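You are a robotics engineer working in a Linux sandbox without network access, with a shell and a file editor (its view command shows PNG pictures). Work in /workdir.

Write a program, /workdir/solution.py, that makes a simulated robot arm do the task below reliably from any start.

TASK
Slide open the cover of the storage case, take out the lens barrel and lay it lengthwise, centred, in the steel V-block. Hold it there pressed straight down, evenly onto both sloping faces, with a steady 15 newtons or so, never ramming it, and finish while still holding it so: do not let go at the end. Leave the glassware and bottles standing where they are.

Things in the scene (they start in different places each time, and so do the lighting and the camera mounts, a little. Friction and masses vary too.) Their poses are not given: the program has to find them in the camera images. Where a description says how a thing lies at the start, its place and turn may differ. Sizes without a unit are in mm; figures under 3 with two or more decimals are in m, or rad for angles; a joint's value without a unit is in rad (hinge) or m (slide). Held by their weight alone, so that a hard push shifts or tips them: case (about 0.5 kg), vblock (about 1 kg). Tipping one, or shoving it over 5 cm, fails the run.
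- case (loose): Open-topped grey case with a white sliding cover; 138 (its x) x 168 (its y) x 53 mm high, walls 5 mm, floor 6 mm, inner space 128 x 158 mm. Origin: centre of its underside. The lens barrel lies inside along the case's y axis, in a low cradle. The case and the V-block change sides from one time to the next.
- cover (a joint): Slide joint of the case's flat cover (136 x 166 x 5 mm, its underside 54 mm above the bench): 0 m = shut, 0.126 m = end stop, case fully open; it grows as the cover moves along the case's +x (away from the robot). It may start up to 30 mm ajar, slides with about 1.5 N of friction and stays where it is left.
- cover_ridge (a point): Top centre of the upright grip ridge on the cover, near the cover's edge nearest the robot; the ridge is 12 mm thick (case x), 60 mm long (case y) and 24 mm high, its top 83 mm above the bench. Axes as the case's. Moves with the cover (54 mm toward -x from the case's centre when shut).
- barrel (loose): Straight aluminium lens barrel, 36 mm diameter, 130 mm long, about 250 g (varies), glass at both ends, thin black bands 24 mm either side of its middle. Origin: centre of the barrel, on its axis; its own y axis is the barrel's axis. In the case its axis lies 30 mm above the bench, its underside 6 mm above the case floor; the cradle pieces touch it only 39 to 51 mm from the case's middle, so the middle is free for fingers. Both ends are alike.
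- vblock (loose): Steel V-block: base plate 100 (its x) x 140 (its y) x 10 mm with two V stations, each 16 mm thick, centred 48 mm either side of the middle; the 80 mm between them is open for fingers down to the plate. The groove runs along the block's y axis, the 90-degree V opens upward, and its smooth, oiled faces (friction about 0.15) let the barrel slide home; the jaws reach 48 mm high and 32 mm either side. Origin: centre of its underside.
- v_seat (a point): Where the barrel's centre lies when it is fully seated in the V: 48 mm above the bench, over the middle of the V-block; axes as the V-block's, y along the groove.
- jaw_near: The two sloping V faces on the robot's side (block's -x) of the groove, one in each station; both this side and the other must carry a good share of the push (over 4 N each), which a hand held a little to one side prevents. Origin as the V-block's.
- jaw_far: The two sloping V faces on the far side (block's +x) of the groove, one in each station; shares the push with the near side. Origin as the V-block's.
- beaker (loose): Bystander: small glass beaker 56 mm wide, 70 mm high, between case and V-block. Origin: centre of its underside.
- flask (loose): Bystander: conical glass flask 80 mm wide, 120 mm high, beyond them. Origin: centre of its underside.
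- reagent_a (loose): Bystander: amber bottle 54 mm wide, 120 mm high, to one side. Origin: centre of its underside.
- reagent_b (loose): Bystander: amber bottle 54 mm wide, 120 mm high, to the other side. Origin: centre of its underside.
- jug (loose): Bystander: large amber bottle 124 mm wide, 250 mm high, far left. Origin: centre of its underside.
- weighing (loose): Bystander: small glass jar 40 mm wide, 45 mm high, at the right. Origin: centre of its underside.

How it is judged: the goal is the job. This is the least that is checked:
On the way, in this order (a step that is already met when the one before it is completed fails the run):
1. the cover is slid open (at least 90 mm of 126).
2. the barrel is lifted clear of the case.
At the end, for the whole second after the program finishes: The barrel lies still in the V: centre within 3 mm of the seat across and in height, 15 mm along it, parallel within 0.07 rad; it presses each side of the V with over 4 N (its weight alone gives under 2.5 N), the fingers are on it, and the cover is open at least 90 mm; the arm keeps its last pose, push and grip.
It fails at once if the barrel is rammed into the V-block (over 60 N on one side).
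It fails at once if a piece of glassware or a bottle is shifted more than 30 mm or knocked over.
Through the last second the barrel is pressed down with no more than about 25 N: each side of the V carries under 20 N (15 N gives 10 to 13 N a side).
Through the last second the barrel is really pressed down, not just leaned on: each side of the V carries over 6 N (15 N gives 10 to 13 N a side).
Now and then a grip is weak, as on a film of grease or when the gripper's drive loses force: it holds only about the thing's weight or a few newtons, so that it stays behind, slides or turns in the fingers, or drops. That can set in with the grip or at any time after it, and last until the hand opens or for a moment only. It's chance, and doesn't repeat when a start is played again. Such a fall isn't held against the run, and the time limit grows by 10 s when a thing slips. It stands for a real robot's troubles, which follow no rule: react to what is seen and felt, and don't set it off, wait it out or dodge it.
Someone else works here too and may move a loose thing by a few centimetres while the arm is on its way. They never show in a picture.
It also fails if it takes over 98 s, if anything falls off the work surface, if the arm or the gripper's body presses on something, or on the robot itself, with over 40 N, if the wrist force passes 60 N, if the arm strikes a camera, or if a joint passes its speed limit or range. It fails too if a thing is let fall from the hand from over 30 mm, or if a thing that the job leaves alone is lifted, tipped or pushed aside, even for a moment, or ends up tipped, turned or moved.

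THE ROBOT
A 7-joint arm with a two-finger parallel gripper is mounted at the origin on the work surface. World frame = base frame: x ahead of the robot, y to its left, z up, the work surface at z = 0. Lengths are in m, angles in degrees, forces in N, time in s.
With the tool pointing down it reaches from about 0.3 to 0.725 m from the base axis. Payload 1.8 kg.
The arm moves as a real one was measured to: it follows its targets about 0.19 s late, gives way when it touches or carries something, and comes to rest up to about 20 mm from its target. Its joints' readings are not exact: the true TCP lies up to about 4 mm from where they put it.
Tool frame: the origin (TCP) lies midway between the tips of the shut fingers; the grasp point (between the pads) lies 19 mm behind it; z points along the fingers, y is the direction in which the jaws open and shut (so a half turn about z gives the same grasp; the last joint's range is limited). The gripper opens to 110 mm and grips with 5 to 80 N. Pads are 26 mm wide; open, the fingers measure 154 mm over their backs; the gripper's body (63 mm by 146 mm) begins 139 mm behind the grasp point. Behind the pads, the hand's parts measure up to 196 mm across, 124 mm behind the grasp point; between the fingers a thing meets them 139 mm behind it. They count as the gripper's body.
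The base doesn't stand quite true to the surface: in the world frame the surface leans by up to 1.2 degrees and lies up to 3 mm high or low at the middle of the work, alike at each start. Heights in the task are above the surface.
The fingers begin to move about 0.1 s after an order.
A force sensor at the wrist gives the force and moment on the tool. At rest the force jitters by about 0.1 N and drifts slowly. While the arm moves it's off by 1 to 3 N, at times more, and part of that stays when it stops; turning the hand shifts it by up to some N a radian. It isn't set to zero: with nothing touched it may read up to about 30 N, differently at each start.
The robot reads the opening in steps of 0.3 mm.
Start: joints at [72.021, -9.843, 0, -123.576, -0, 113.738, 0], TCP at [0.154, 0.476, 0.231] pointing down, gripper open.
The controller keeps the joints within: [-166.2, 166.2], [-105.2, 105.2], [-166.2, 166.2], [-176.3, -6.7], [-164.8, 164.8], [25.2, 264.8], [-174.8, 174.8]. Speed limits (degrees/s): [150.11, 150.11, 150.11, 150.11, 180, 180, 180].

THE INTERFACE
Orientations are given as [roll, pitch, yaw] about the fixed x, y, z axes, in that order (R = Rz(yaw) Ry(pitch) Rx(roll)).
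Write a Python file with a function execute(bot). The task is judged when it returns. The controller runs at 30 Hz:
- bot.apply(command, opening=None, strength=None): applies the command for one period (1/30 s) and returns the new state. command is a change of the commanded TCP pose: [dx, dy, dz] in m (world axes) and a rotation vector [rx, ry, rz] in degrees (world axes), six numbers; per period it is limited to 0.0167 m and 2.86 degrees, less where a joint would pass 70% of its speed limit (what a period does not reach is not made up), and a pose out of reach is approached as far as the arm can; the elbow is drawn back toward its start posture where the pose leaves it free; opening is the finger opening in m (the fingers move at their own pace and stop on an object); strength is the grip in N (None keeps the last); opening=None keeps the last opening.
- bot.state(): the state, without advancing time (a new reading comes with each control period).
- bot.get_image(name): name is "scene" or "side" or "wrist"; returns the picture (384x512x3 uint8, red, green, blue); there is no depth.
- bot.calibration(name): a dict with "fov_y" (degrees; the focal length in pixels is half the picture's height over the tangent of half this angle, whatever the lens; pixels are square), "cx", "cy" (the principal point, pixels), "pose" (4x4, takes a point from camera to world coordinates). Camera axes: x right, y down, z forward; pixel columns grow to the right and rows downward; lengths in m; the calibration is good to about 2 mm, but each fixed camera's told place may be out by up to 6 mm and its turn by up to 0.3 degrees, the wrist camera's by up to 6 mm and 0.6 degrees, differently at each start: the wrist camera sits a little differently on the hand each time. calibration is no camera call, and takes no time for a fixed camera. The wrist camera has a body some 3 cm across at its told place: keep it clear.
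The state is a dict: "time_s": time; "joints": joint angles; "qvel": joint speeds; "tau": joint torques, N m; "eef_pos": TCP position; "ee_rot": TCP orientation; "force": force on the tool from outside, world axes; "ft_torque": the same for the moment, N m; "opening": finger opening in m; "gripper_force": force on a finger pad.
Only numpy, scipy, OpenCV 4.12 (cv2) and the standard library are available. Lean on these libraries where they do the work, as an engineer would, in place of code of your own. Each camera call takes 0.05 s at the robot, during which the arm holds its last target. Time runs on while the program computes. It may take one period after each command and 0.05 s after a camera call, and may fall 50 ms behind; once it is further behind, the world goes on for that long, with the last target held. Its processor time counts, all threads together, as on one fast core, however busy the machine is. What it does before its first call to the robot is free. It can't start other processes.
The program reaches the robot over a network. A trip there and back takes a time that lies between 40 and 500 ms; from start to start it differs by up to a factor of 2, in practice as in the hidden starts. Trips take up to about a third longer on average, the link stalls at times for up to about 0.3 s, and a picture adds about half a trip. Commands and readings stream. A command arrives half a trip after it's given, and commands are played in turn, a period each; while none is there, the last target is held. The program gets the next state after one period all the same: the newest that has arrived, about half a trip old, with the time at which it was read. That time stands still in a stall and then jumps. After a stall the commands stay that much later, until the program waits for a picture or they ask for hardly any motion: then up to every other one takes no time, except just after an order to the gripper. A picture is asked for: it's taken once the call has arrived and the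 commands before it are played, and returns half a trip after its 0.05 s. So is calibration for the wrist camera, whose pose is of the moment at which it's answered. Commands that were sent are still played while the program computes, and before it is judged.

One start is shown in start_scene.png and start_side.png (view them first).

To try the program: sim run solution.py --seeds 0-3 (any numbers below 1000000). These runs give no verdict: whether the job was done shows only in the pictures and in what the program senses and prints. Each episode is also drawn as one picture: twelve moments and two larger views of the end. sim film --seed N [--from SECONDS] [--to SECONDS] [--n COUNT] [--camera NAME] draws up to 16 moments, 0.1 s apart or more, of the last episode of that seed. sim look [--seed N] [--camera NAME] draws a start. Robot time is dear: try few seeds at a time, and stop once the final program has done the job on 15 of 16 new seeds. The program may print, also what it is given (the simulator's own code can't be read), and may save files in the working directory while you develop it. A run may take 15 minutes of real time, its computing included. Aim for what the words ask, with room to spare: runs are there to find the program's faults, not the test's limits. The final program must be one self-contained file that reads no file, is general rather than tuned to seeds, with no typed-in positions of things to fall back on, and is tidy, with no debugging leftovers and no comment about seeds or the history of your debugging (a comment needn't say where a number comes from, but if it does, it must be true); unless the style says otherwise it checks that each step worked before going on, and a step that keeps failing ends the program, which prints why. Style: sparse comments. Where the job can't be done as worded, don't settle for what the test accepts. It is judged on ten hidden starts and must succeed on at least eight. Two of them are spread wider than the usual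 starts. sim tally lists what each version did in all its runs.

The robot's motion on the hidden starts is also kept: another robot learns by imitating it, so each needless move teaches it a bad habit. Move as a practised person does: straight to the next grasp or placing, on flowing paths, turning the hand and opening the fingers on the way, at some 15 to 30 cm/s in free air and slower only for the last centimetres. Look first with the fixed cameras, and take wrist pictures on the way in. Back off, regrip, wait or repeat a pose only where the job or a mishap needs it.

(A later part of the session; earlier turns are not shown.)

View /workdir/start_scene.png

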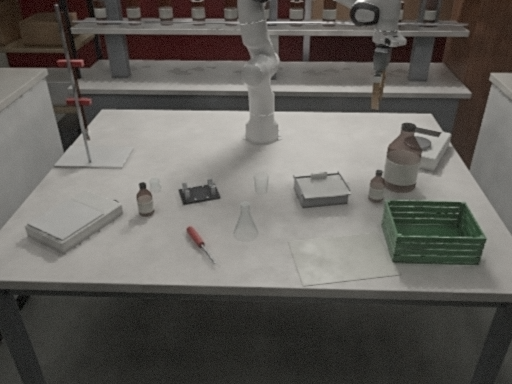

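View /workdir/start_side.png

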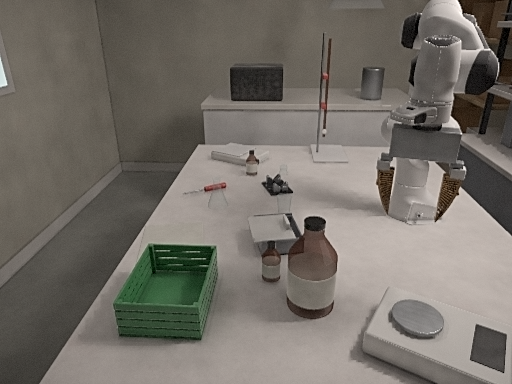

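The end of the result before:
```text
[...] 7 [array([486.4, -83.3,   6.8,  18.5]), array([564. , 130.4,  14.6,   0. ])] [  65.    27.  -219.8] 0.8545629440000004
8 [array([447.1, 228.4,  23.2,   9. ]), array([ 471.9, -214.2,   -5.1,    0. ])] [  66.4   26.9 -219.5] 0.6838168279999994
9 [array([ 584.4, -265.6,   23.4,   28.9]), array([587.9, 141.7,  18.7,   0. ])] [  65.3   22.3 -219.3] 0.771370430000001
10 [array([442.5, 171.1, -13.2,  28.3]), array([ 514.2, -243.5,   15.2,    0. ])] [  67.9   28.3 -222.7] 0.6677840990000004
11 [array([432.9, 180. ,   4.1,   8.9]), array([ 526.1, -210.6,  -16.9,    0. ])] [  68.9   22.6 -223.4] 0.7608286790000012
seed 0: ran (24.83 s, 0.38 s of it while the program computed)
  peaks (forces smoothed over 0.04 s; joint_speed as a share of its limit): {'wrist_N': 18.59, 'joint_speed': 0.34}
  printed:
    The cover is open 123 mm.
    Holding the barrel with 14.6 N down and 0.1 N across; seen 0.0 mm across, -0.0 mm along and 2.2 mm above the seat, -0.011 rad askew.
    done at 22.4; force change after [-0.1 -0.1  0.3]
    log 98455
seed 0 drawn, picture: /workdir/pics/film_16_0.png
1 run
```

```bash
cd /workdir; python3 show.py t 98455
```

View /workdir/v.png

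```text
== 98455
  fingers [-2.3  0.9 -2.9 -0.3  0.4 -0.2  0. ] 0.77
     1 case_model [437.  206.1   0.  -20.    0.    0.    2. ] 0.56  0.12s
     1 block_model [468.5 -70.7   0.   10.2   0.    0.    0. ] 0.84  0.05s
     2 case_model [457.4 204.    0.  -20.1   0.    0.    2. ] 0.57  0.02s
     2 block_model [489.5 -63.9   0.    9.5   0.    0.    0. ] 0.75  0.02s
 view 3 t 2.88 tick 53 tcp [410.2 213.7 131.3] err [  1.7 -10.2  -6.7] [179.9   0.1  69.8] qv 6.4
     3 case_model [464.1 198.6   0.3 -20.5  -0.1  -0.    2.2] 0.74  0.07s
 view 4 t 7.68 tick 188 tcp [457.5 201.7  88.2] err [-6.6  3.2 -2.1] [-179.8    0.1   69.5] qv 1.1
     4 case_model [491.2 185.5  -0.2 -20.5   0.1   0.   91.6] 0.65  0.12s
 view 5 t 12.74 tick 330 tcp [484.1 187.4  87.9] err [-7.1  1.9 -1.9] [-179.8    0.5   69.9] qv 1.9
     5 case_model [489.2 185.7  -0.3 -21.2   0.1   0.  122.7] 0.74  0.13s
     5 barrel_model [491.6 191.7  33.4 -21.2   2.6   0.    0. ] 0.84  0.02s
 view 6 t 16.79 tick 440 tcp [486.  -71.6  84.5] err [-3.6 -0.9 -5.5] [-179.5   -0.6   99.8] qv 3.2
     6 barrel_model [485.7 -70.7 104.4   9.6   2.5   0.    0. ] 0.76  0.02s
     6 block_model [493.9 -75.5  -1.   10.2  -0.   -0.    0. ] 0.60  0.02s
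 view 7 t 21.67 tick 578 tcp [493.2 -77.5  29.9] err [-0.7  0.5 -0.3] [-179.8   -0.2  100.1] qv 0.8
     7 barrel_model [493.  -75.4  49.3   9.7   1.6   0.    0. ] 0.83  0.03s
     7 block_model [493.  -75.4  -0.9  10.3  -0.   -0.    0. ] 0.87  0.03s
0 0.91 [153.8 474.1 229.6  72. ] [-0. -0. -0.] [-0.   0.2  0. ] F [0. 0. 0.] [0. 0. 0.] L [0. 0. 0.] T [-0. -0. -0.] 110.5 0
4 1.03 [155.8 472.1 228.9  72. ] [-2.   1.9  0.7] [0.  0.2 0. ] F [-0.   0.   0.1] [-0.1 -0.  -0. ] L [0. 0. 0.] T [-0. -0.  0.] 110.5 0
8 1.16 [168.7 459.4 224.3  71.9] [-14.9  14.6   5.3] [0.  0.2 0.2] F [0.  0.  0.1] [ 0.1  0.2 -0. ] L [0. 0. 0.] T [-0.  0.  0.] 93.3 0
12 1.29 [192.5 436.  215.7  71.6] [-37.4  35.9  11.9] [0.  0.3 0.3] F [-2.   0.8  0.6] [1.3 1.8 0.1] L [0. 0. 0.] T [0.  0.  0.1] 57.0 0
16 1.43 [218.3 410.7 206.4  71.4] [-46.3  48.6  13.8] [-0.1  0.3  0.3] F [-1.6  0.9 -0.1] [2.1 2.5 0.1] L [0. 0. 0.] T [0.  0.  0.2] 53.2 0
20 1.56 [244.1 385.4 197.2  71.1] [-42.4  49.7  13.4] [-0.2  0.4  0.2] F [-1.1  1.4  0.2] [ 0.9  0.3 -0. ] L [0. 0. 0.] T [-0.  -0.1  0.3] 52.9 0
24 1.70 [269.9 360.  187.9  70.8] [-33.5  42.9  12.2] [-0.1  0.5 -0.2] F [ 0.6  0.  -0.3] [-0.2 -0.8  0. ] L [0. 0. 0.] T [-0.1 -0.2  0.4] 52.9 0
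28 1.84 [295.7 334.7 178.6  70.6] [-31.4  38.4  12.3] [ 0.   0.4 -0.3] F [ 0.7 -0.2 -0.4] [-0.5 -0.5 -0. ] L [0. 0. 0.] T [-0.3 -0.4  0.4] 52.9 0
32 1.98 [321.5 309.3 169.3  70.3] [-34.9  38.7  13.3] [ 0.1  0.2 -0.2] F [-0.2 -0.5  0. ] [-0.1  0.1 -0. ] L [0. 0. 0.] T [-0.4 -0.4  0.4] 52.9 0
36 2.11 [347.3 284.  160.   70.1] [-37.6  39.   13.7] [ 0.1  0.1 -0.2] F [-0.1  0.5  0.3] [-0.1  0.1 -0.1] L [0. 0. 0.] T [-0.4 -0.5  0.4] 52.9 0
40 2.23 [373.1 258.7 150.8  70. ] [-41.2  39.8  15.3] [ 0.1 -0.2 -0.3] F [-0.1  0.7  0.2] [-0.3 -0.  -0.1] L [0. 0. 0.] T [-0.4 -0.5  0.4] 52.9 0
44 2.38 [395.9 236.2 142.5  70. ] [-39.2  34.5  15.9] [ 0.2 -0.6 -0.5] F [-1.1 -0.5  0.2] [-1.   0.4 -0.2] L [0. 0. 0.] T [-0.4 -0.5  0.4] 52.9 0
48 2.49 [407.1 225.2 138.5  70. ] [-29.3  23.8  11.5] [ 0.2 -0.8 -0.5] F [-0.7  0.2 -0.1] [-0.9 -0.3 -0.1] L [0. 0. 0.] T [-0.3 -0.5  0.3] 52.9 0
52 2.64 [408.5 223.8 138.   70. ] [-7.8 -1.4 -0.9] [ 0.  -0.5 -0.5] F [ 1.1 -1.4 -0.8] [-2.4 -1.3 -0.2] L [0. 0. 0.] T [-0.1 -0.2  0.3] 52.9 0
56 3.07 [408.7 223.7 137.3  70. ] [-1.  -1.6 -4.2] [-0.1 -0.1  0.5] F [-0.   0.7  0. ] [ 0.1  0.4 -0.1] L [0. 0. 0.] T [-0.1  0.2  0.9] 52.9 0
60 3.20 [410.5 221.8 128.9  70. ] [-3.2  1.2  4.4] [-0.1 -0.2  0.5] F [ 0.  -0.2 -0.3] [-0.5  0.1 -0.2] L [0. 0. 0.] T [0.2 0.4 1.2] 52.9 0
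64 3.33 [413.8 218.5 111.   69.8] [-6.8  4.9 22.2] [ 0.  -0.3  0.5] F [ 0.2 -0.1  0.3] [-0.3  0.2  0.1] L [0. 0. 0.] T [0.6 0.3 1.4] 52.9 0
68 3.47 [415.5 216.8  94.6  69.7] [-6.3  5.7 33.2] [ 0.1 -0.4  0.2] F [-0.4  0.5  1.6] [ 0.1  0.5 -0.2] L [0. 0. 0.] T [1.  0.3 1.7] 52.9 0
72 3.60 [415.6 216.7  81.2  69.5] [-2.5  2.5 29.5] [ 0.1 -0.5  0. ] F [-0.4  0.1 -0.5] [-0.8 -0.2 -0.1] L [0. 0. 0.] T [1.2 0.1 1.6] 52.9 0
76 3.73 [415.6 216.7  71.5  69.5] [-1.1 -1.1 18.9] [ 0.2 -0.1 -0.2] F [ 0.2 -0.4 -0.4] [-0.9 -0.2 -0.2] L [0. 0. 0.] T [1.4 0.1 1.8] 52.9 0
80 3.87 [415.6 216.7  68.4  69.5] [-1.  -1.5  6.4] [ 0.2  0.3 -0.3] F [ 0.5  0.2 -0.7] [-0.3 -0.  -0.1] L [0. 0. 0.] T [1.6 0.4 1.8] 52.9 0
84 3.98 [415.6 216.7  68.3  69.5] [-1.3 -0.9 -2.1] [ 0.2  0.5 -0.3] F [-0.4  0.3 -0.4] [-0.2 -0.1 -0.1] L [0. 0. 0.] T [1.7 0.5 1.8] 52.9 0
88 4.12 [415.6 216.7  68.3  69.5] [-1.3 -0.6 -5. ] [ 0.2  0.6 -0.2] F [-0.3  0.  -0.2] [-0.1  0.5 -0. ] L [0. 0. 0.] T [1.7 0.5 1.8] 52.9 0
92 4.27 [415.6 216.7  68.3  69.5] [-0.8 -0.7 -4.8] [ 0.1  0.6 -0.2] F [0.1 0.1 0.2] [ 0.  -0.2 -0.1] L [0. 0. 0.] T [1.7 0.5 1.8] 27.0 0
96 4.40 [415.6 216.7  68.3  69.5] [-0.7 -0.6 -4.8] [ 0.1  0.6 -0.1] F [-0.   0.6 -2. ] [ 1.3 -0.7  0.2] L [ 1.4 -0.5 -6. ] T [1.7 0.5 1.8] 10.1 30
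100 4.52 [415.6 216.7  68.3  69.5] [-0.7 -0.5 -4.7] [ 0.1  0.6 -0.1] F [ 0.4  0.6 -3.4] [ 1.3 -1.9  0.2] L [ 1.4 -0.5 -6. ] T [1.9 0.6 1.8] 10.1 30
104 4.66 [418.  215.8  68.3  69.5] [-3.2  0.3 -4.9] [ 0.1  0.6 -0.1] F [-0.4  1.   0.3] [2.7 1.  0.2] L [ 1.4 -0.5 -6. ] T [2.  0.8 1.8] 10.1 30
108 4.79 [428.3 212.   68.3  69.5] [-13.4   4.1  -4.9] [ 0.2  0.5 -0.1] F [-1.2  1.3  1.9] [3.3 3.5 0.2] L [ 1.4 -0.5 -6. ] T [2.1 0.9 1.8] 10.1 30
112 4.92 [444.  206.1  68.3  69.5] [-28.    9.4  -4.9] [ 0.2  0.4 -0. ] F [-2.   2.1  1.3] [4.6 4.7 0. ] L [ 1.4 -0.5 -6. ] T [2.2 1.  1.8] 10.1 30
116 5.07 [460.2 200.   68.3  69.5] [-34.7  11.3  -5. ] [0.2 0.2 0. ] F [-2.3  1.2  0.1] [3.6 6.8 0.2] L [ 1.4 -0.5 -6. ] T [2.2 1.1 1.8] 10.1 30
120 5.20 [476.5 193.9  68.3  69.5] [-34.    9.6  -5.1] [ 0.1  0.1 -0.1] F [-1.7  0.3  0.7] [3.  6.  0.2] L [ 1.4 -0.5 -6. ] T [2.3 1.3 1.8] 9.8 30
124 5.33 [492.7 187.9  68.3  69.5] [-32.    7.1  -5.3] [ 0.   0.1 -0.2] F [-1.4  0.8  1.1] [ 2.1  5.7 -0.1] L [ 1.4 -0.5 -6. ] T [2.4 1.6 1.8] 9.8 30
128 5.47 [508.8 181.8  68.3  69.5] [-31.2   5.8  -5.4] [ 0.   0.1 -0.3] F [-2.1  0.6  1.6] [ 1.6  5.9 -0. ] L [ 1.4 -0.5 -6. ] T [2.6 1.9 1.8] 9.8 30
132 5.60 [521.7 177.   68.3  69.5] [-28.    4.4  -5.6] [ 0.   0.2 -0.3] F [-2.   1.   1.9] [ 1.6  6.3 -0. ] L [ 1.4 -0.5 -6. ] T [2.8 2.4 1.8] 9.8 30
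136 5.72 [526.6 175.2  68.3  69.5] [-18.    0.6  -5.7] [ 0.   0.2 -0.3] F [-1.  -0.1  2.4] [ 1.3  6.  -0.2] L [ 1.4 -0.5 -6. ] T [3.1 2.8 1.8] 9.8 30
140 5.86 [526.9 175.1  68.3  69.5] [-5.1 -4.2 -5.9] [ 0.   0.3 -0.3] F [-1.2 -1.   3.3] [-2.1  6.1 -0.1] L [ 1.4 -0.5  0. ] T [3.3 3.6 1.8] 9.8 30
144 6.00 [526.9 175.1  68.3  69.5] [ 0.7 -6.  -5.9] [ 0.   0.3 -0.2] F [-1.2 -1.5  4.2] [-6.   6.   0.4] L [0. 0. 0.] T [3.5 4.6 1.8] 9.8 30
148 6.13 [526.9 175.1  68.3  69.5] [ 1.2 -4.5 -5.8] [ 0.1  0.3 -0.1] F [-0.2 -1.3 -2.2] [-5.2 -0.5  0.4] L [0. 0. 0.] T [3.3 5.7 1.8] 9.8 30
152 6.27 [526.9 175.1  68.3  69.5] [ 1.4 -1.6 -5.2] [0.  0.1 0.1] F [-0.4 -0.5 -0.4] [-0.6 -0.2 -0. ] L [0. 0. 0.] T [3.1 6.4 1.8] 24.3 0
156 6.39 [526.9 175.1  68.3  69.5] [ 2.8  3.  -3.3] [-0.1 -0.1  0.4] F [0.1 0.1 0.1] [-0.2  0.1 -0.1] L [0. 0. 0.] T [2.7 6.4 2.2] 50.5 0
160 6.52 [526.9 175.1  71.3  69.5] [ 3.2  6.  -5.4] [-0.2 -0.3  0.6] F [-0.4 -0.  -0. ] [-0.2  0.2 -0. ] L [0. 0. 0.] T [2.1 5.5 2.8] 52.9 0
164 6.67 [526.7 175.2  83.8  69.5] [  3.1   6.9 -17.9] [-0.1 -0.3  0.5] F [ 0.1  0.1 -0.1] [-0.5  0.4 -0.1] L [0. 0. 0.] T [1.5 4.2 3.3] 52.9 0
168 6.80 [521.6 177.1  98.6  69.5] [  8.2   4.8 -30.3] [-0.  -0.4  0.3] F [-0.2 -0.1 -1.5] [-0.5  0.2 -0.1] L [0. 0. 0.] T [0.9 2.8 3.7] 52.9 0
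172 6.93 [505.3 183.2 103.9  69.5] [ 23.7  -2.  -22.6] [ 0.2 -0.3  0.1] F [ 0.4  0.1 -0.3] [-0.9 -0.3 -0.1] L [0. 0. 0.] T [0.4 1.7 3.6] 52.9 0
176 7.06 [484.9 190.8 101.4  69.5] [40.  -8.  -2.4] [ 0.1 -0.4 -0. ] F [ 1.1 -0.8  1.4] [-1.6 -1.4 -0.1] L [0. 0. 0.] T [0.1 0.9 3.7] 52.9 0
180 7.18 [470.2 196.3  94.6  69.5] [40.9 -6.9 14.4] [-0.1 -0.6 -0.2] F [0.7 0.2 2.1] [-1.  -1.2 -0.1] L [0. 0. 0.] T [-0.2  0.3  3.4] 52.9 0
184 7.33 [464.6 198.4  90.7  69.5] [19.9 -0.1 15.5] [ 0.1 -0.3 -0.1] F [0.3 0.8 0.7] [-0.2  0.9 -0. ] L [0. 0. 0.] T [-0.2 -0.4  3. ] 52.9 0
188 7.79 [464.1 198.6  90.3  69.5] [-5.4  2.6 -1.7] [ 0.1  0.  -0.1] F [ 0.2  0.4 -0. ] [-0.4 -0.1 -0.2] L [0. 0. 0.] T [-0.  -1.1  2.6] 52.9 0
192 7.92 [464.1 198.6  91.8  69.5] [-4.9  2.3 -2.8] [ 0.1 -0.  -0.2] F [0.1 0.5 0.1] [-0.5 -0.2 -0.1] L [0. 0. 0.] T [ 0.9 -1.5  2.9] 52.9 0
196 8.06 [465.6 197.9 100.2  69.5] [ -6.2   2.8 -10.9] [ 0.  -0.1 -0.2] F [ 0.1  0.4 -0.2] [-0.2 -0.  -0.1] L [0. 0. 0.] T [ 1.8 -1.9  3.1] 52.9 0
200 8.18 [475.  194.  108.5  69.5] [-14.6   5.9 -17.5] [-0.  -0.1 -0.3] F [-0.3  0.4 -0.9] [-0.4  0.5  0.1] L [0. 0. 0.] T [ 2.7 -2.3  3.2] 52.9 0
204 8.32 [492.1 186.8 109.9  69.5] [-26.8  11.4  -9. ] [-0.1 -0.1 -0.4] F [-0.9 -0.6  0.1] [-0.1  1.6 -0.1] L [0. 0. 0.] T [ 3.2 -2.4  3.3] 52.9 0
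208 8.46 [510.1 179.2 109.9  69.5] [-30.8  13.8   3.3] [-0.4 -0.4 -0.1] F [-1.3  0.8  1.3] [0.4 1.3 0. ] L [0. 0. 0.] T [ 3.2 -2.5  3.1] 52.9 0
212 8.59 [522.8 173.9 109.8  69.5] [-23.6   7.5   8.4] [-0.8 -0.5 -0.1] F [ 0.1 -0.2  0.1] [-0.6  0.2  0. ] L [0. 0. 0.] T [ 3.2 -2.5  2.6] 52.9 0
216 8.72 [526.3 172.4 109.8  69.5] [-9.1 -1.9  6.4] [-0.7 -0.4 -0.2] F [ 1.3 -0.4  0.9] [-1.2 -0.1  0. ] L [0. 0. 0.] T [ 3.3 -2.2  1.9] 52.9 0
220 8.86 [526.4 172.4 109.8  69.5] [ 2.5 -6.7  1.9] [-0.4 -0.2 -0.3] F [ 0.6 -0.5 -0.7] [-1.2 -0.9  0. ] L [0. 0. 0.] T [ 3.6 -1.5  1.2] 52.9 0
224 8.98 [526.4 172.4 107.1  69.5] [ 5.4 -6.5  0.9] [-0.2 -0.1 -0.2] F [ 0.2 -0.3  0.1] [-0.5 -0.2 -0.1] L [0. 0. 0.] T [ 2.8 -0.3  1.1] 52.9 0
228 9.12 [526.4 172.4  97.5  69.5] [ 4.6 -4.4  9.2] [-0.1  0.  -0. ] F [ 0.1 -0.2  0.3] [-0.5  0.1 -0.1] L [0. 0. 0.] T [1.8 0.9 1.1] 52.9 0
232 9.23 [526.4 172.4  84.3  69.5] [ 3.6 -2.4 21.7] [ 0.  -0.   0.1] F [-0.1  0.1  0.5] [-0.7  0.2 -0.1] L [0. 0. 0.] T [0.9 1.6 1.2] 52.9 0
236 9.39 [526.4 172.4  73.   69.5] [ 1.7  0.5 23.3] [ 0.1 -0.1  0.2] F [-0.6 -0.1  1.2] [-0.4  0.  -0. ] L [0. 0. 0.] T [0.3 1.8 1.3] 52.9 0
240 9.50 [526.4 172.4  68.2  69.5] [-0.2  1.3 15.6] [ 0.2 -0.1  0.3] F [-0.4  0.2  0.3] [-0.4  0.  -0.1] L [0. 0. 0.] T [0.2 1.7 1.5] 52.9 0
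244 9.65 [526.4 172.4  67.8  69.5] [-2.4  1.6 -0.2] [0.4 0.2 0.4] F [ 0.5 -0.5 -0.6] [-0.4  0.2 -0.2] L [0. 0. 0.] T [0.3 1.5 1.5] 52.9 0
248 9.79 [526.4 172.4  67.8  69.5] [-2.9  1.6 -6.3] [0.5 0.3 0.4] F [-0.3  0.   0.8] [-0.9  0.4 -0.2] L [0. 0. 0.] T [0.3 1.5 1.5] 52.9 1
252 9.93 [526.4 172.4  67.8  69.5] [-2.4  1.6 -6.1] [0.5 0.2 0.4] F [0.1 0.  0. ] [-0.5 -0.3 -0.2] L [0. 0. 0.] T [0.3 1.5 1.5] 46.2 0
256 10.04 [526.4 172.4  67.8  69.5] [-1.6  1.4 -5.9] [0.4 0.1 0.3] F [-1.   1.1 -0.9] [ 3.8  2.6 -0.5] L [0. 0. 0.] T [0.3 1.5 1.5] 10.1 31
260 10.19 [526.4 172.4  67.8  69.5] [-1.6  1.4 -5.9] [0.4 0.1 0.3] F [-0.2  0.1  0.2] [-1.1 -0.4 -0.3] L [ 1.4 -0.5 -6. ] T [0.6 1.3 1.5] 10.1 30
264 10.32 [527.  172.2  67.8  69.5] [-2.2  1.6 -5.9] [0.4 0.1 0.3] F [-0.3 -0.2  0.4] [-1.6  0.  -0.2] L [ 1.4 -0.5 -6. ] T [0.9 1.  1.5] 10.1 30
268 10.46 [532.9 169.9  67.8  69.5] [-8.2  3.8 -6. ] [0.4 0.1 0.3] F [-0.6  0.7  1.7] [ 1.2  1.1 -0.2] L [ 1.4 -0.5 -6. ] T [1.2 0.7 1.5] 10.1 30
272 10.59 [545.3 165.3  67.8  69.5] [-20.5   8.3  -6. ] [0.4 0.1 0.3] F [-1.1  1.7  2.6] [ 4.3  3.  -0.2] L [ 1.4 -0.5 -6. ] T [1.5 0.5 1.5] 10.1 30
276 10.72 [552.9 162.5  67.8  69.5] [-24.9  10.   -6. ] [0.3 0.  0.1] F [-2.   1.3  1.8] [3.4 5.5 0.2] L [ 1.4 -0.5 -6. ] T [1.7 0.3 1.5] 10.1 30
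280 10.86 [554.  162.1  67.8  69.5] [-15.1   5.4  -6.1] [ 0.2  0.  -0.2] F [-2.1  1.   1.6] [ 3.8  5.3 -0.2] L [ 1.4 -0.5 -6. ] T [1.7 0.2 1.5] 10.1 30
284 10.97 [554.  162.1  67.8  69.5] [-4.5  0.5 -6.3] [ 0.1 -0.  -0.4] F [-0.3  0.8  3. ] [ 3.9  3.6 -0.2] L [ 1.4 -0.5  0. ] T [1.8 0.3 1.5] 9.8 30
288 11.12 [554.  162.1  67.8  69.5] [ 0.6 -1.4 -6.2] [-0.  -0.1 -0.5] F [-1.2 -0.2  1.5] [-0.6  4.7  0.3] L [0. 0. 0.] T [1.9 0.5 1.5] 9.8 30
292 11.26 [554.  162.1  67.8  69.5] [ 0.7 -1.3 -6.2] [-0.  -0.1 -0.5] F [-1.1 -0.9 -0.3] [-3.2  3.  -0. ] L [0. 0. 0.] T [1.8 0.8 1.5] 10.4 16
296 11.38 [554.  162.1  67.8  69.5] [ 1.8  0.3 -5. ] [-0.1 -0.2 -0.4] F [-0.2 -0.2  0. ] [-0.8 -0.  -0.1] L [0. 0. 0.] T [1.6 0.9 1.5] 44.5 0
300 11.53 [554.  162.1  68.5  69.5] [ 2.7  2.8 -4.4] [-0.2 -0.3 -0.2] F [-0.1  0.  -0.2] [-0.4  0.2  0. ] L [0. 0. 0.] T [1.1 0.7 2.4] 52.6 0
304 11.66 [554.  162.1  75.8  69.5] [  2.5   3.8 -11.6] [-0.2 -0.3 -0.1] F [ 0.  -0.   0.2] [-0.5  0.3 -0. ] L [0. 0. 0.] T [0.6 0.  3.1] 52.9 0
308 11.78 [552.4 162.6  91.5  69.5] [  3.5   3.3 -27. ] [-0.1 -0.3 -0.1] F [ 0.1 -0.2 -0.2] [-0.5  0.3 -0.1] L [0. 0. 0.] T [ 0.1 -0.7  3.8] 52.9 0
312 11.93 [541.8 166.6 102.   69.5] [ 13.5  -1.2 -32. ] [ 0.1 -0.1 -0.1] F [ 0.6 -0.5 -1.3] [-0.6  0.1  0. ] L [0. 0. 0.] T [-0.2 -1.5  4.3] 52.9 0
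316 12.06 [521.9 174.1 102.9  69.5] [ 32.4  -9.4 -16.1] [0.1 0.1 0.2] F [ 1.   0.5 -0.8] [-0.6 -1.  -0.1] L [0. 0. 0.] T [-0.4 -1.9  4.2] 52.9 0
320 12.18 [503.5 180.9  97.7  69.5] [ 45.1 -13.7   5.2] [-0.1 -0.   0.2] F [ 1.5 -0.8  0.7] [-1.4 -1.  -0.1] L [0. 0. 0.] T [-0.5 -2.2  4.1] 52.9 0
324 12.32 [493.4 184.7  91.4  69.5] [35.3 -8.9 18.2] [-0.1 -0.   0.2] F [0.8 0.2 1. ] [-0.6 -0.4  0. ] L [0. 0. 0.] T [-0.7 -2.5  3.7] 52.9 0
328 12.46 [491.2 185.5  89.8  69.5] [12.1 -0.5 13.1] [0.  0.3 0.4] F [-1.5  1.2  1.1] [0.6 1.2 0. ] L [0. 0. 0.] T [-0.7 -2.9  3.1] 52.9 0
332 12.92 [491.2 185.6  89.6  69.5] [-5.9  1.9 -1.2] [0.  0.4 0.4] F [ 0.1 -0.   0. ] [-0.3 -0.  -0. ] L [0. 0. 0.] T [ 0.  -3.2  3.1] 52.9 0
336 13.07 [491.3 187.   84.9  69.4] [-5.7  0.6  4. ] [-0.   0.4  0.4] F [0.2 0.1 0.1] [-0.2  0.1  0. ] L [0. 0. 0.] T [ 1.1 -3.5  3.1] 52.9 0
340 13.18 [491.5 190.   71.2  69.3] [-5.5 -2.4 17.9] [-0.1  0.3  0.5] F [0.  0.1 0.1] [-0.2  0.1 -0. ] L [0. 0. 0.] T [ 2.2 -3.9  3. ] 52.9 0
344 13.32 [491.6 191.6  54.5  69.1] [-3.8 -3.3 32.6] [-0.3  0.1  0.6] F [ 0.1 -0.4  1.3] [-0.3  0.4  0.1] L [0. 0. 0.] T [ 3.2 -4.2  2.9] 52.9 0
348 13.46 [491.6 191.7  39.   68.9] [-1.4 -2.3 35.9] [-0.5 -0.1  0.5] F [-0.   0.5  2. ] [-0.1  0.2  0. ] L [0. 0. 0.] T [ 3.6 -4.5  2.9] 52.9 0
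352 13.59 [491.6 191.7  26.8  68.8] [-0.8 -1.9 28. ] [-0.4 -0.   0.4] F [ 0.3  0.  -0.8] [-0.3  0.3  0.1] L [0. 0. 0.] T [ 3.8 -4.3  2.8] 52.9 0
356 13.73 [491.6 191.7  19.8  68.8] [-1.1 -1.8 14.4] [-0.1  0.2  0.3] F [-0.4  0.3 -0.4] [-0.3  0.1 -0.1] L [0. 0. 0.] T [ 4.  -3.9  2.8] 52.9 0
360 13.85 [491.6 191.7  17.6  68.8] [-1.2 -1.8  4.5] [0.  0.3 0.2] F [-0.4  0.2 -0.4] [-0.1  0.1 -0. ] L [0. 0. 0.] T [ 4.2 -3.6  2.9] 52.9 0
364 13.98 [491.6 191.7  17.4  68.8] [-1.3 -1.8 -2.5] [0.1 0.4 0.2] F [-0.4  0.1  0.1] [-0.2  0.1 -0.1] L [0. 0. 0.] T [ 4.4 -3.3  3. ] 52.9 0
368 14.13 [491.6 191.7  17.4  68.8] [-1.  -1.7 -3.4] [0.1 0.3 0.2] F [-0.1  0.2 -0.1] [-0.2  0.2 -0.1] L [0. 0. 0.] T [ 4.4 -3.3  3. ] 52.9 0
372 14.27 [491.6 191.7  17.4  68.8] [-0.7 -1.5 -3.3] [0.  0.3 0.2] F [-0.1  0.1  0.1] [-0.2  0.  -0.2] L [0. 0. 0.] T [ 4.4 -3.3  3. ] 38.8 0
376 14.40 [491.6 191.7  17.5  68.8] [-0.7 -1.5 -3.4] [0.  0.3 0.2] F [-0.1 -0.  -0.2] [-0.7  0.3  0.1] L [0.  0.  2.5] T [ 4.5 -3.1  3.3] 32.7 55
380 14.53 [491.6 191.7  21.4  69.3] [-0.7 -1.5 -7.3] [ 0.   0.3 -0.3] F [-0.1  0.1 -0.1] [-0.5  0.4 -0.1] L [0.  0.  2.5] T [ 4.6 -2.8  4. ] 32.7 55
384 14.64 [491.6 191.7  38.3  71.4] [ -0.6  -1.5 -24.1] [ 0.   0.3 -2.4] F [-0.5 -0.2 -1. ] [-0.8  1.5  0. ] L [0.  0.  2.5] T [ 4.8 -2.5  4.6] 32.7 55
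388 14.79 [491.6 191.7  64.1  74.5] [ -0.1  -1.3 -47. ] [-0.   0.2 -5. ] F [-0.1 -0.  -4. ] [-0.3  0.2 -0.1] L [0.  0.  2.5] T [ 4.8 -2.2  5.2] 32.7 55
392 14.93 [491.6 191.4  90.7  77.8] [  1.4  -1.1 -55.2] [ 0.2  0.4 -5.6] F [-0.7 -0.2 -4.9] [-0.1  0.6 -0.1] L [0.  0.  2.5] T [ 4.8 -2.   5.2] 32.7 55
396 15.07 [491.6 184.5 114.1  81. ] [  6.7   5.9 -46.7] [ 0.   0.3 -5.7] F [-0.1  0.7 -2. ] [ 0.1 -0.6 -0.1] L [0.  0.  2.5] T [ 4.2 -1.7  5.1] 32.7 55
400 15.20 [491.4 160.4 126.1  84.3] [  9.9  29.1 -24.6] [-0.3  0.1 -5.9] F [ 0.4  0.4 -2.1] [ 0.9 -0.4 -0.1] L [0.  0.  2.5] T [ 2.9 -1.5  4.7] 32.7 55
404 15.32 [491.1 125.7 128.   87.5] [ 9.8 57.4 -1.4] [-0.6  0.  -6.1] F [-1.7  2.9 -1.9] [ 3.8  0.7 -0. ] L [0.  0.  2.5] T [ 2.2 -1.7  4.6] 32.7 55
408 15.47 [490.8  89.7 128.   90.8] [ 9.5 65.2 11.3] [-0.7  0.  -6. ] F [-0.9  2.3 -0.8] [3.4 0.9 0. ] L [0.  0.  2.5] T [ 1.8 -1.9  4.2] 32.7 55
412 15.60 [490.5  53.7 128.   94.1] [ 7.2 57.7  8.7] [-0.1  0.  -6.3] F [ 0.4 -0.6 -2. ] [-0.2 -0.   0.1] L [0.  0.  2.5] T [ 1.5 -2.   3.9] 32.7 55
416 15.72 [490.3  17.8 128.   97.3] [ 4.4 53.3  3.1] [ 0.5 -0.2 -6.7] F [ 0.6 -0.6 -2.5] [-1.3 -0.4 -0.1] L [0.  0.  2.5] T [ 1.4 -2.   3.8] 32.7 55
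420 15.86 [490.  -15.6 126.3  99.5] [ 2.3 49.6  1.5] [ 0.7 -0.5 -5.9] F [-0.2  0.3 -3.6] [-0.8 -0.4 -0.1] L [0.  0.  2.5] T [ 1.3 -1.9  3.7] 32.7 55
424 15.99 [489.8 -39.1 118.3 100.2] [ 1.4 39.8  9.2] [ 0.5 -0.8 -3.4] F [-1.5  0.1 -2.1] [-0.2 -0.5 -0.1] L [0.  0.  2.5] T [ 1.2 -1.9  3.7] 32.7 55
428 16.12 [489.7 -54.6 105.3 100.2] [ 0.8 23.6 21.6] [ 0.2 -0.8 -1.5] F [-0.1 -1.1 -2.6] [-2.2 -0.9  0. ] L [0.  0.  2.5] T [ 1.2 -1.8  3.7] 32.7 55
432 16.26 [489.6 -66.1  94.4 100.2] [-0.6 12.9 26.7] [-0.2 -0.8 -1.1] F [-1.  -1.8 -1.8] [-2.3  0.1 -0. ] L [0.  0.  2.5] T [ 1.2 -1.5  3.3] 32.7 55
436 16.38 [489.6 -70.4  90.3 100.2] [-2.2  5.8 18.1] [-0.1 -0.5 -0.9] F [-1.9 -1.  -2.4] [-0.7 -0.   0.1] L [0.  0.  2.5] T [ 1.3 -0.9  2.5] 32.7 55
440 16.82 [489.5 -70.7  90.  100.2] [-3.4 -0.1 -5.5] [ 0.5 -0.6 -0.3] F [-0.9  0.4 -2.1] [ 0.4 -0.5 -0.1] L [0.  0.  2.5] T [ 1.6 -0.5  2.3] 32.7 55
444 16.95 [489.7 -71.   88.8 100.2] [-3.1  2.2 -4.3] [ 0.5 -0.6 -0. ] F [-1.  -0.1 -2.6] [ 0.5 -0.5  0.1] L [0.  0.  2.5] T [ 2.2 -0.7  3.2] 32.7 55
448 17.09 [491.  -73.1  81.3 100.2] [-4.2  4.5  3.3] [ 0.4 -0.5 -0. ] F [-1.1 -0.1 -2.3] [ 0.1 -0.3 -0.1] L [0.  0.  2.5] T [ 2.9 -1.3  3.6] 32.7 55
452 17.22 [493.  -76.4  67.8 100.2] [-5.2  7.1 17. ] [ 0.3 -0.5 -0.1] F [-1.4  0.1 -2.4] [0.6 0.1 0.1] L [0.  0.  2.5] T [ 3.5 -1.9  3.9] 32.7 55
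456 17.35 [493.9 -77.9  54.8 100.3] [-3.   6.  26.5] [-0.2 -0.4 -0.3] F [-1.3  0.1 -1.8] [ 0.5 -0.2  0.1] L [0.  0.  2.5] T [ 3.8 -2.2  4.1] 32.7 55
460 17.48 [494.  -78.   44.9 100.3] [-0.8  2.1 24.5] [-0.4 -0.3 -0.4] F [-0.5  0.2 -2.8] [-0.1 -0.2  0.2] L [0.  0.  2.5] T [ 3.8 -2.4  4. ] 32.7 55
464 17.62 [494.  -78.   39.  100.3] [-0.5 -0.6 14. ] [-0.2 -0.1 -0.4] F [-0.9  0.6 -3.7] [-0.2 -0.   0. ] L [0.  0.  2.5] T [ 3.8 -2.4  3.9] 32.7 55
468 17.75 [494.  -78.   35.  100.3] [-1.  -0.7  6.6] [ 0.1 -0.  -0.3] F [-1.4  0.  -3.4] [0.4 0.1 0.1] L [0.  0.  2.5] T [ 3.9 -2.2  3.9] 32.7 55
472 17.89 [494.  -78.   31.6 100.3] [-1.  -0.   3.5] [ 0.3  0.  -0.2] F [-1.   0.7 -3.1] [ 0.6 -0.2  0.1] L [0.  0.  2.5] T [ 4.1 -2.1  3.9] 32.7 55
476 18.02 [494.  -78.   30.3 100.3] [-0.3  0.3  2.9] [ 0.2  0.  -0.1] F [-1.4  0.2 -2.6] [ 0.6 -0.4  0.1] L [0.  0.  2.5] T [ 4.3 -2.2  3.9] 32.7 55
480 18.15 [494.  -78.   30.2 100.3] [0.4 0.4 1.8] [ 0.1  0.  -0.1] F [-1.2  0.1 -2.5] [ 0.5 -0.2  0.1] L [0.  0.  2.5] T [ 4.3 -2.2  3.9] 32.7 55
484 18.29 [494.  -78.   30.2 100.3] [0.3 0.2 1.2] [ 0.1  0.  -0.1] F [-1.6  0.  -1.9] [ 0.2  1.4 -0.2] L [-0.1 -0.1  1. ] T [ 4.3 -2.2  3.9] 32.7 55
488 18.38 [494.  -78.   30.2 100.3] [0.3 0.1 1.2] [ 0.1 -0.  -0.1] F [-1.5  0.  -2. ] [ 0.2  0.9 -0. ] L [-0.2 -0.2 -0.5] T [ 4.3 -2.2  3.9] 32.7 55
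492 18.53 [494.  -78.   30.2 100.3] [0.1 0.1 1. ] [ 0.1 -0.  -0.2] F [-1.3 -0.1 -1.8] [-0.   0.3 -0. ] L [-0.3 -0.2 -1.2] T [ 4.3 -2.2  3.9] 32.7 55
496 18.68 [494.  -78.   30.2 100.3] [-0.4  0.3  0.4] [ 0.1 -0.1 -0.2] F [-1.1  0.  -1. ] [-0.5 -0.5  0.2] L [-0.3 -0.3 -2.7] T [ 4.3 -2.2  3.9] 32.7 55
500 18.82 [494.  -78.   30.2 100.3] [-0.4  0.3  0.3] [ 0.1 -0.1 -0.2] F [-0.8  0.1 -0.5] [-0.6 -1.1  0.2] L [-0.3 -0.3 -5. ] T [ 4.3 -2.2  3.9] 32.7 55
504 18.96 [494.  -78.   30.2 100.3] [-0.4  0.3  0.2] [ 0.1 -0.1 -0.2] F [-0.8  0.1  1. ] [-0.4 -1.4 -0. ] L [-0.2 -0.4 -7.4] T [ 4.3 -2.2  3.9] 32.7 55
508 19.09 [494.  -78.   30.2 100.3] [-0.5  0.4  0.1] [ 0.1 -0.1 -0.2] F [-0.8  0.2  2.9] [ 0.5 -1.3 -0.6] L [-0.  -0.4 -9.7] T [ 4.3 -2.2  3.9] 32.7 55
512 19.20 [494.  -78.   30.2 100.3] [-0.5  0.3  0. ] [ 0.1 -0.1 -0.1] F [-0.9  0.5  4.9] [ 1.2 -1.  -1.4] L [  0.1  -0.4 -12.1] T [ 4.3 -2.2  3.9] 32.7 55
516 19.34 [494.  -78.   30.2 100.3] [-0.6  0.4 -0.1] [ 0.1 -0.1 -0.1] F [-1.   0.7  7.2] [ 1.7 -0.5 -1.3] L [  0.2  -0.3 -14.4] T [ 4.3 -2.2  3.9] 32.7 55
520 19.49 [494.  -78.   30.2 100.3] [-0.6  0.4 -0.2] [ 0.2 -0.1 -0.1] F [-1.2  0.6 10. ] [ 1.8  0.5 -0.8] L [  0.2  -0.2 -16.2] T [ 4.3 -2.2  3.9] 32.7 55
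524 19.61 [494.  -78.   30.2 100.3] [-0.7  0.4 -0.2] [ 0.2 -0.1 -0.2] F [-1.4  0.8 12.1] [ 1.9  1.2 -0.5] L [  0.2  -0.2 -17.2] T [ 4.3 -2.2  3.9] 32.7 55
528 19.76 [494.  -78.   30.2 100.3] [-0.7  0.4 -0.3] [ 0.2 -0.1 -0.2] F [-1.7  0.7 14.5] [ 1.8  2.1 -0.2] L [  0.1  -0.1 -17.6] T [ 4.3 -2.2  3.9] 32.7 55
532 19.89 [494.  -78.   30.2 100.3] [-0.8  0.4 -0.3] [ 0.2 -0.1 -0.2] F [-1.8  0.6 15.9] [ 1.4  2.5 -0.1] L [ -0.2  -0.  -17.3] T [ 4.3 -2.2  3.9] 32.7 55
536 20.02 [494.  -78.   30.2 100.3] [-0.8  0.4 -0.4] [ 0.2 -0.1 -0.2] F [-1.8  0.6 16.5] [1.4 2.6 0.1] L [ -0.4  -0.  -16.8] T [ 4.3 -2.2  3.9] 32.7 55
540 20.16 [494.  -78.   30.2 100.3] [-0.8  0.4 -0.4] [ 0.2 -0.1 -0.2] F [-1.8  0.6 17.1] [1.3 2.8 0.2] L [ -0.7   0.  -16.1] T [ 4.3 -2.2  3.9] 32.7 55
544 20.27 [494.  -78.   30.2 100.3] [-0.8  0.4 -0.4] [ 0.2 -0.1 -0.2] F [-1.9  0.6 17.6] [1.3 3.2 0.1] L [ -1.    0.  -15.1] T [ 4.3 -2.2  3.9] 32.7 55
548 20.41 [494.  -78.   30.2 100.3] [-0.8  0.5 -0.4] [ 0.2 -0.1 -0.2] F [-2.1  0.6 18.2] [1.3 3.4 0.1] L [ -1.3   0.  -14. ] T [ 4.3 -2.2  3.9] 32.7 55
552 20.56 [494.  -78.   30.2 100.3] [-0.8  0.5 -0.4] [ 0.2 -0.1 -0.2] F [-2.1  0.5 18.7] [1.4 3.5 0.1] L [ -1.6   0.1 -12.8] T [ 4.3 -2.2  3.9] 32.7 55
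556 20.68 [494.  -78.   30.2 100.3] [-0.8  0.5 -0.4] [ 0.2 -0.1 -0.2] F [-2.   0.6 18.2] [1.3 3.4 0.1] L [ -2.    0.1 -11.5] T [ 4.3 -2.2  3.9] 32.7 55
560 20.82 [494.  -78.   30.2 100.3] [-0.8  0.5 -0.4] [ 0.2 -0.1 -0.2] F [-1.7  0.5 17.1] [1.1 2.6 0.1] L [ -2.3   0.1 -10.4] T [ 4.3 -2.2  3.9] 32.7 55
564 20.96 [494.  -78.   30.2 100.3] [-0.8  0.5 -0.4] [ 0.2 -0.1 -0.2] F [-1.5  0.5 15.9] [1.  1.7 0.1] L [-2.5  0.1 -9.7] T [ 4.3 -2.2  3.9] 32.7 55
568 21.09 [494.  -78.   30.2 100.3] [-0.8  0.5 -0.3] [ 0.2 -0.1 -0.2] F [-1.2  0.5 14.8] [1.  1.1 0.1] L [-2.6  0.2 -9.2] T [ 4.3 -2.2  3.9] 32.7 55
572 21.23 [494.  -78.   30.2 100.3] [-0.7  0.5 -0.3] [ 0.2 -0.2 -0.2] F [-1.1  0.4 13.9] [0.7 0.4 0.1] L [-2.6  0.2 -9.1] T [ 4.3 -2.2  3.9] 32.7 55
576 21.36 [494.  -78.   30.2 100.3] [-0.7  0.5 -0.3] [ 0.2 -0.2 -0.2] F [-1.1  0.4 13.5] [ 0.6  0.2 -0. ] L [-2.6  0.2 -9.2] T [ 4.3 -2.2  3.9] 32.7 55
580 21.75 [494.  -78.   30.2 100.3] [-0.7  0.5 -0.3] [ 0.2 -0.2 -0.2] F [-1.1  0.5 13.2] [ 0.4 -0.1  0.1] L [-2.5  0.2 -9.4] T [ 4.3 -2.2  3.9] 32.7 55
584 21.88 [494.  -78.   30.2 100.3] [-0.7  0.5 -0.3] [ 0.2 -0.2 -0.2] F [-1.   0.3 13.1] [ 0.2 -0.1  0.2] L [-2.5  0.3 -9.7] T [ 4.3 -2.2  3.9] 32.7 55
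588 22.03 [494.  -78.   30.2 100.3] [-0.7  0.5 -0.3] [ 0.2 -0.2 -0.2] F [-1.   0.3 13.5] [0.2 0.  0.2] L [-2.4  0.3 -9.9] T [ 4.3 -2.2  3.9] 32.7 55
592 22.15 [494.  -78.   30.2 100.3] [-0.7  0.5 -0.3] [ 0.2 -0.2 -0.2] F [-1.2  0.4 13.6] [0.2 0.1 0. ] L [ -2.4   0.3 -10.1] T [ 4.3 -2.2  3.9] 32.7 55
596 22.15 [494.  -78.   30.2 100.3] [-0.7  0.5 -0.3] [ 0.2 -0.2 -0.2] F [-1.2  0.4 13.6] [0.2 0.1 0. ] L [ -2.4   0.3 -10.1] T [ 4.3 -2.2  3.9] 32.7 55
600 22.43 [494.  -78.   30.2 100.3] [-0.7  0.5 -0.3] [ 0.2 -0.2 -0.2] F [-1.   0.4 13.9] [0.2 0.4 0.2] L [ -2.4   0.3 -10.2] T [ 4.3 -2.2  3.9] 32.7 55
```

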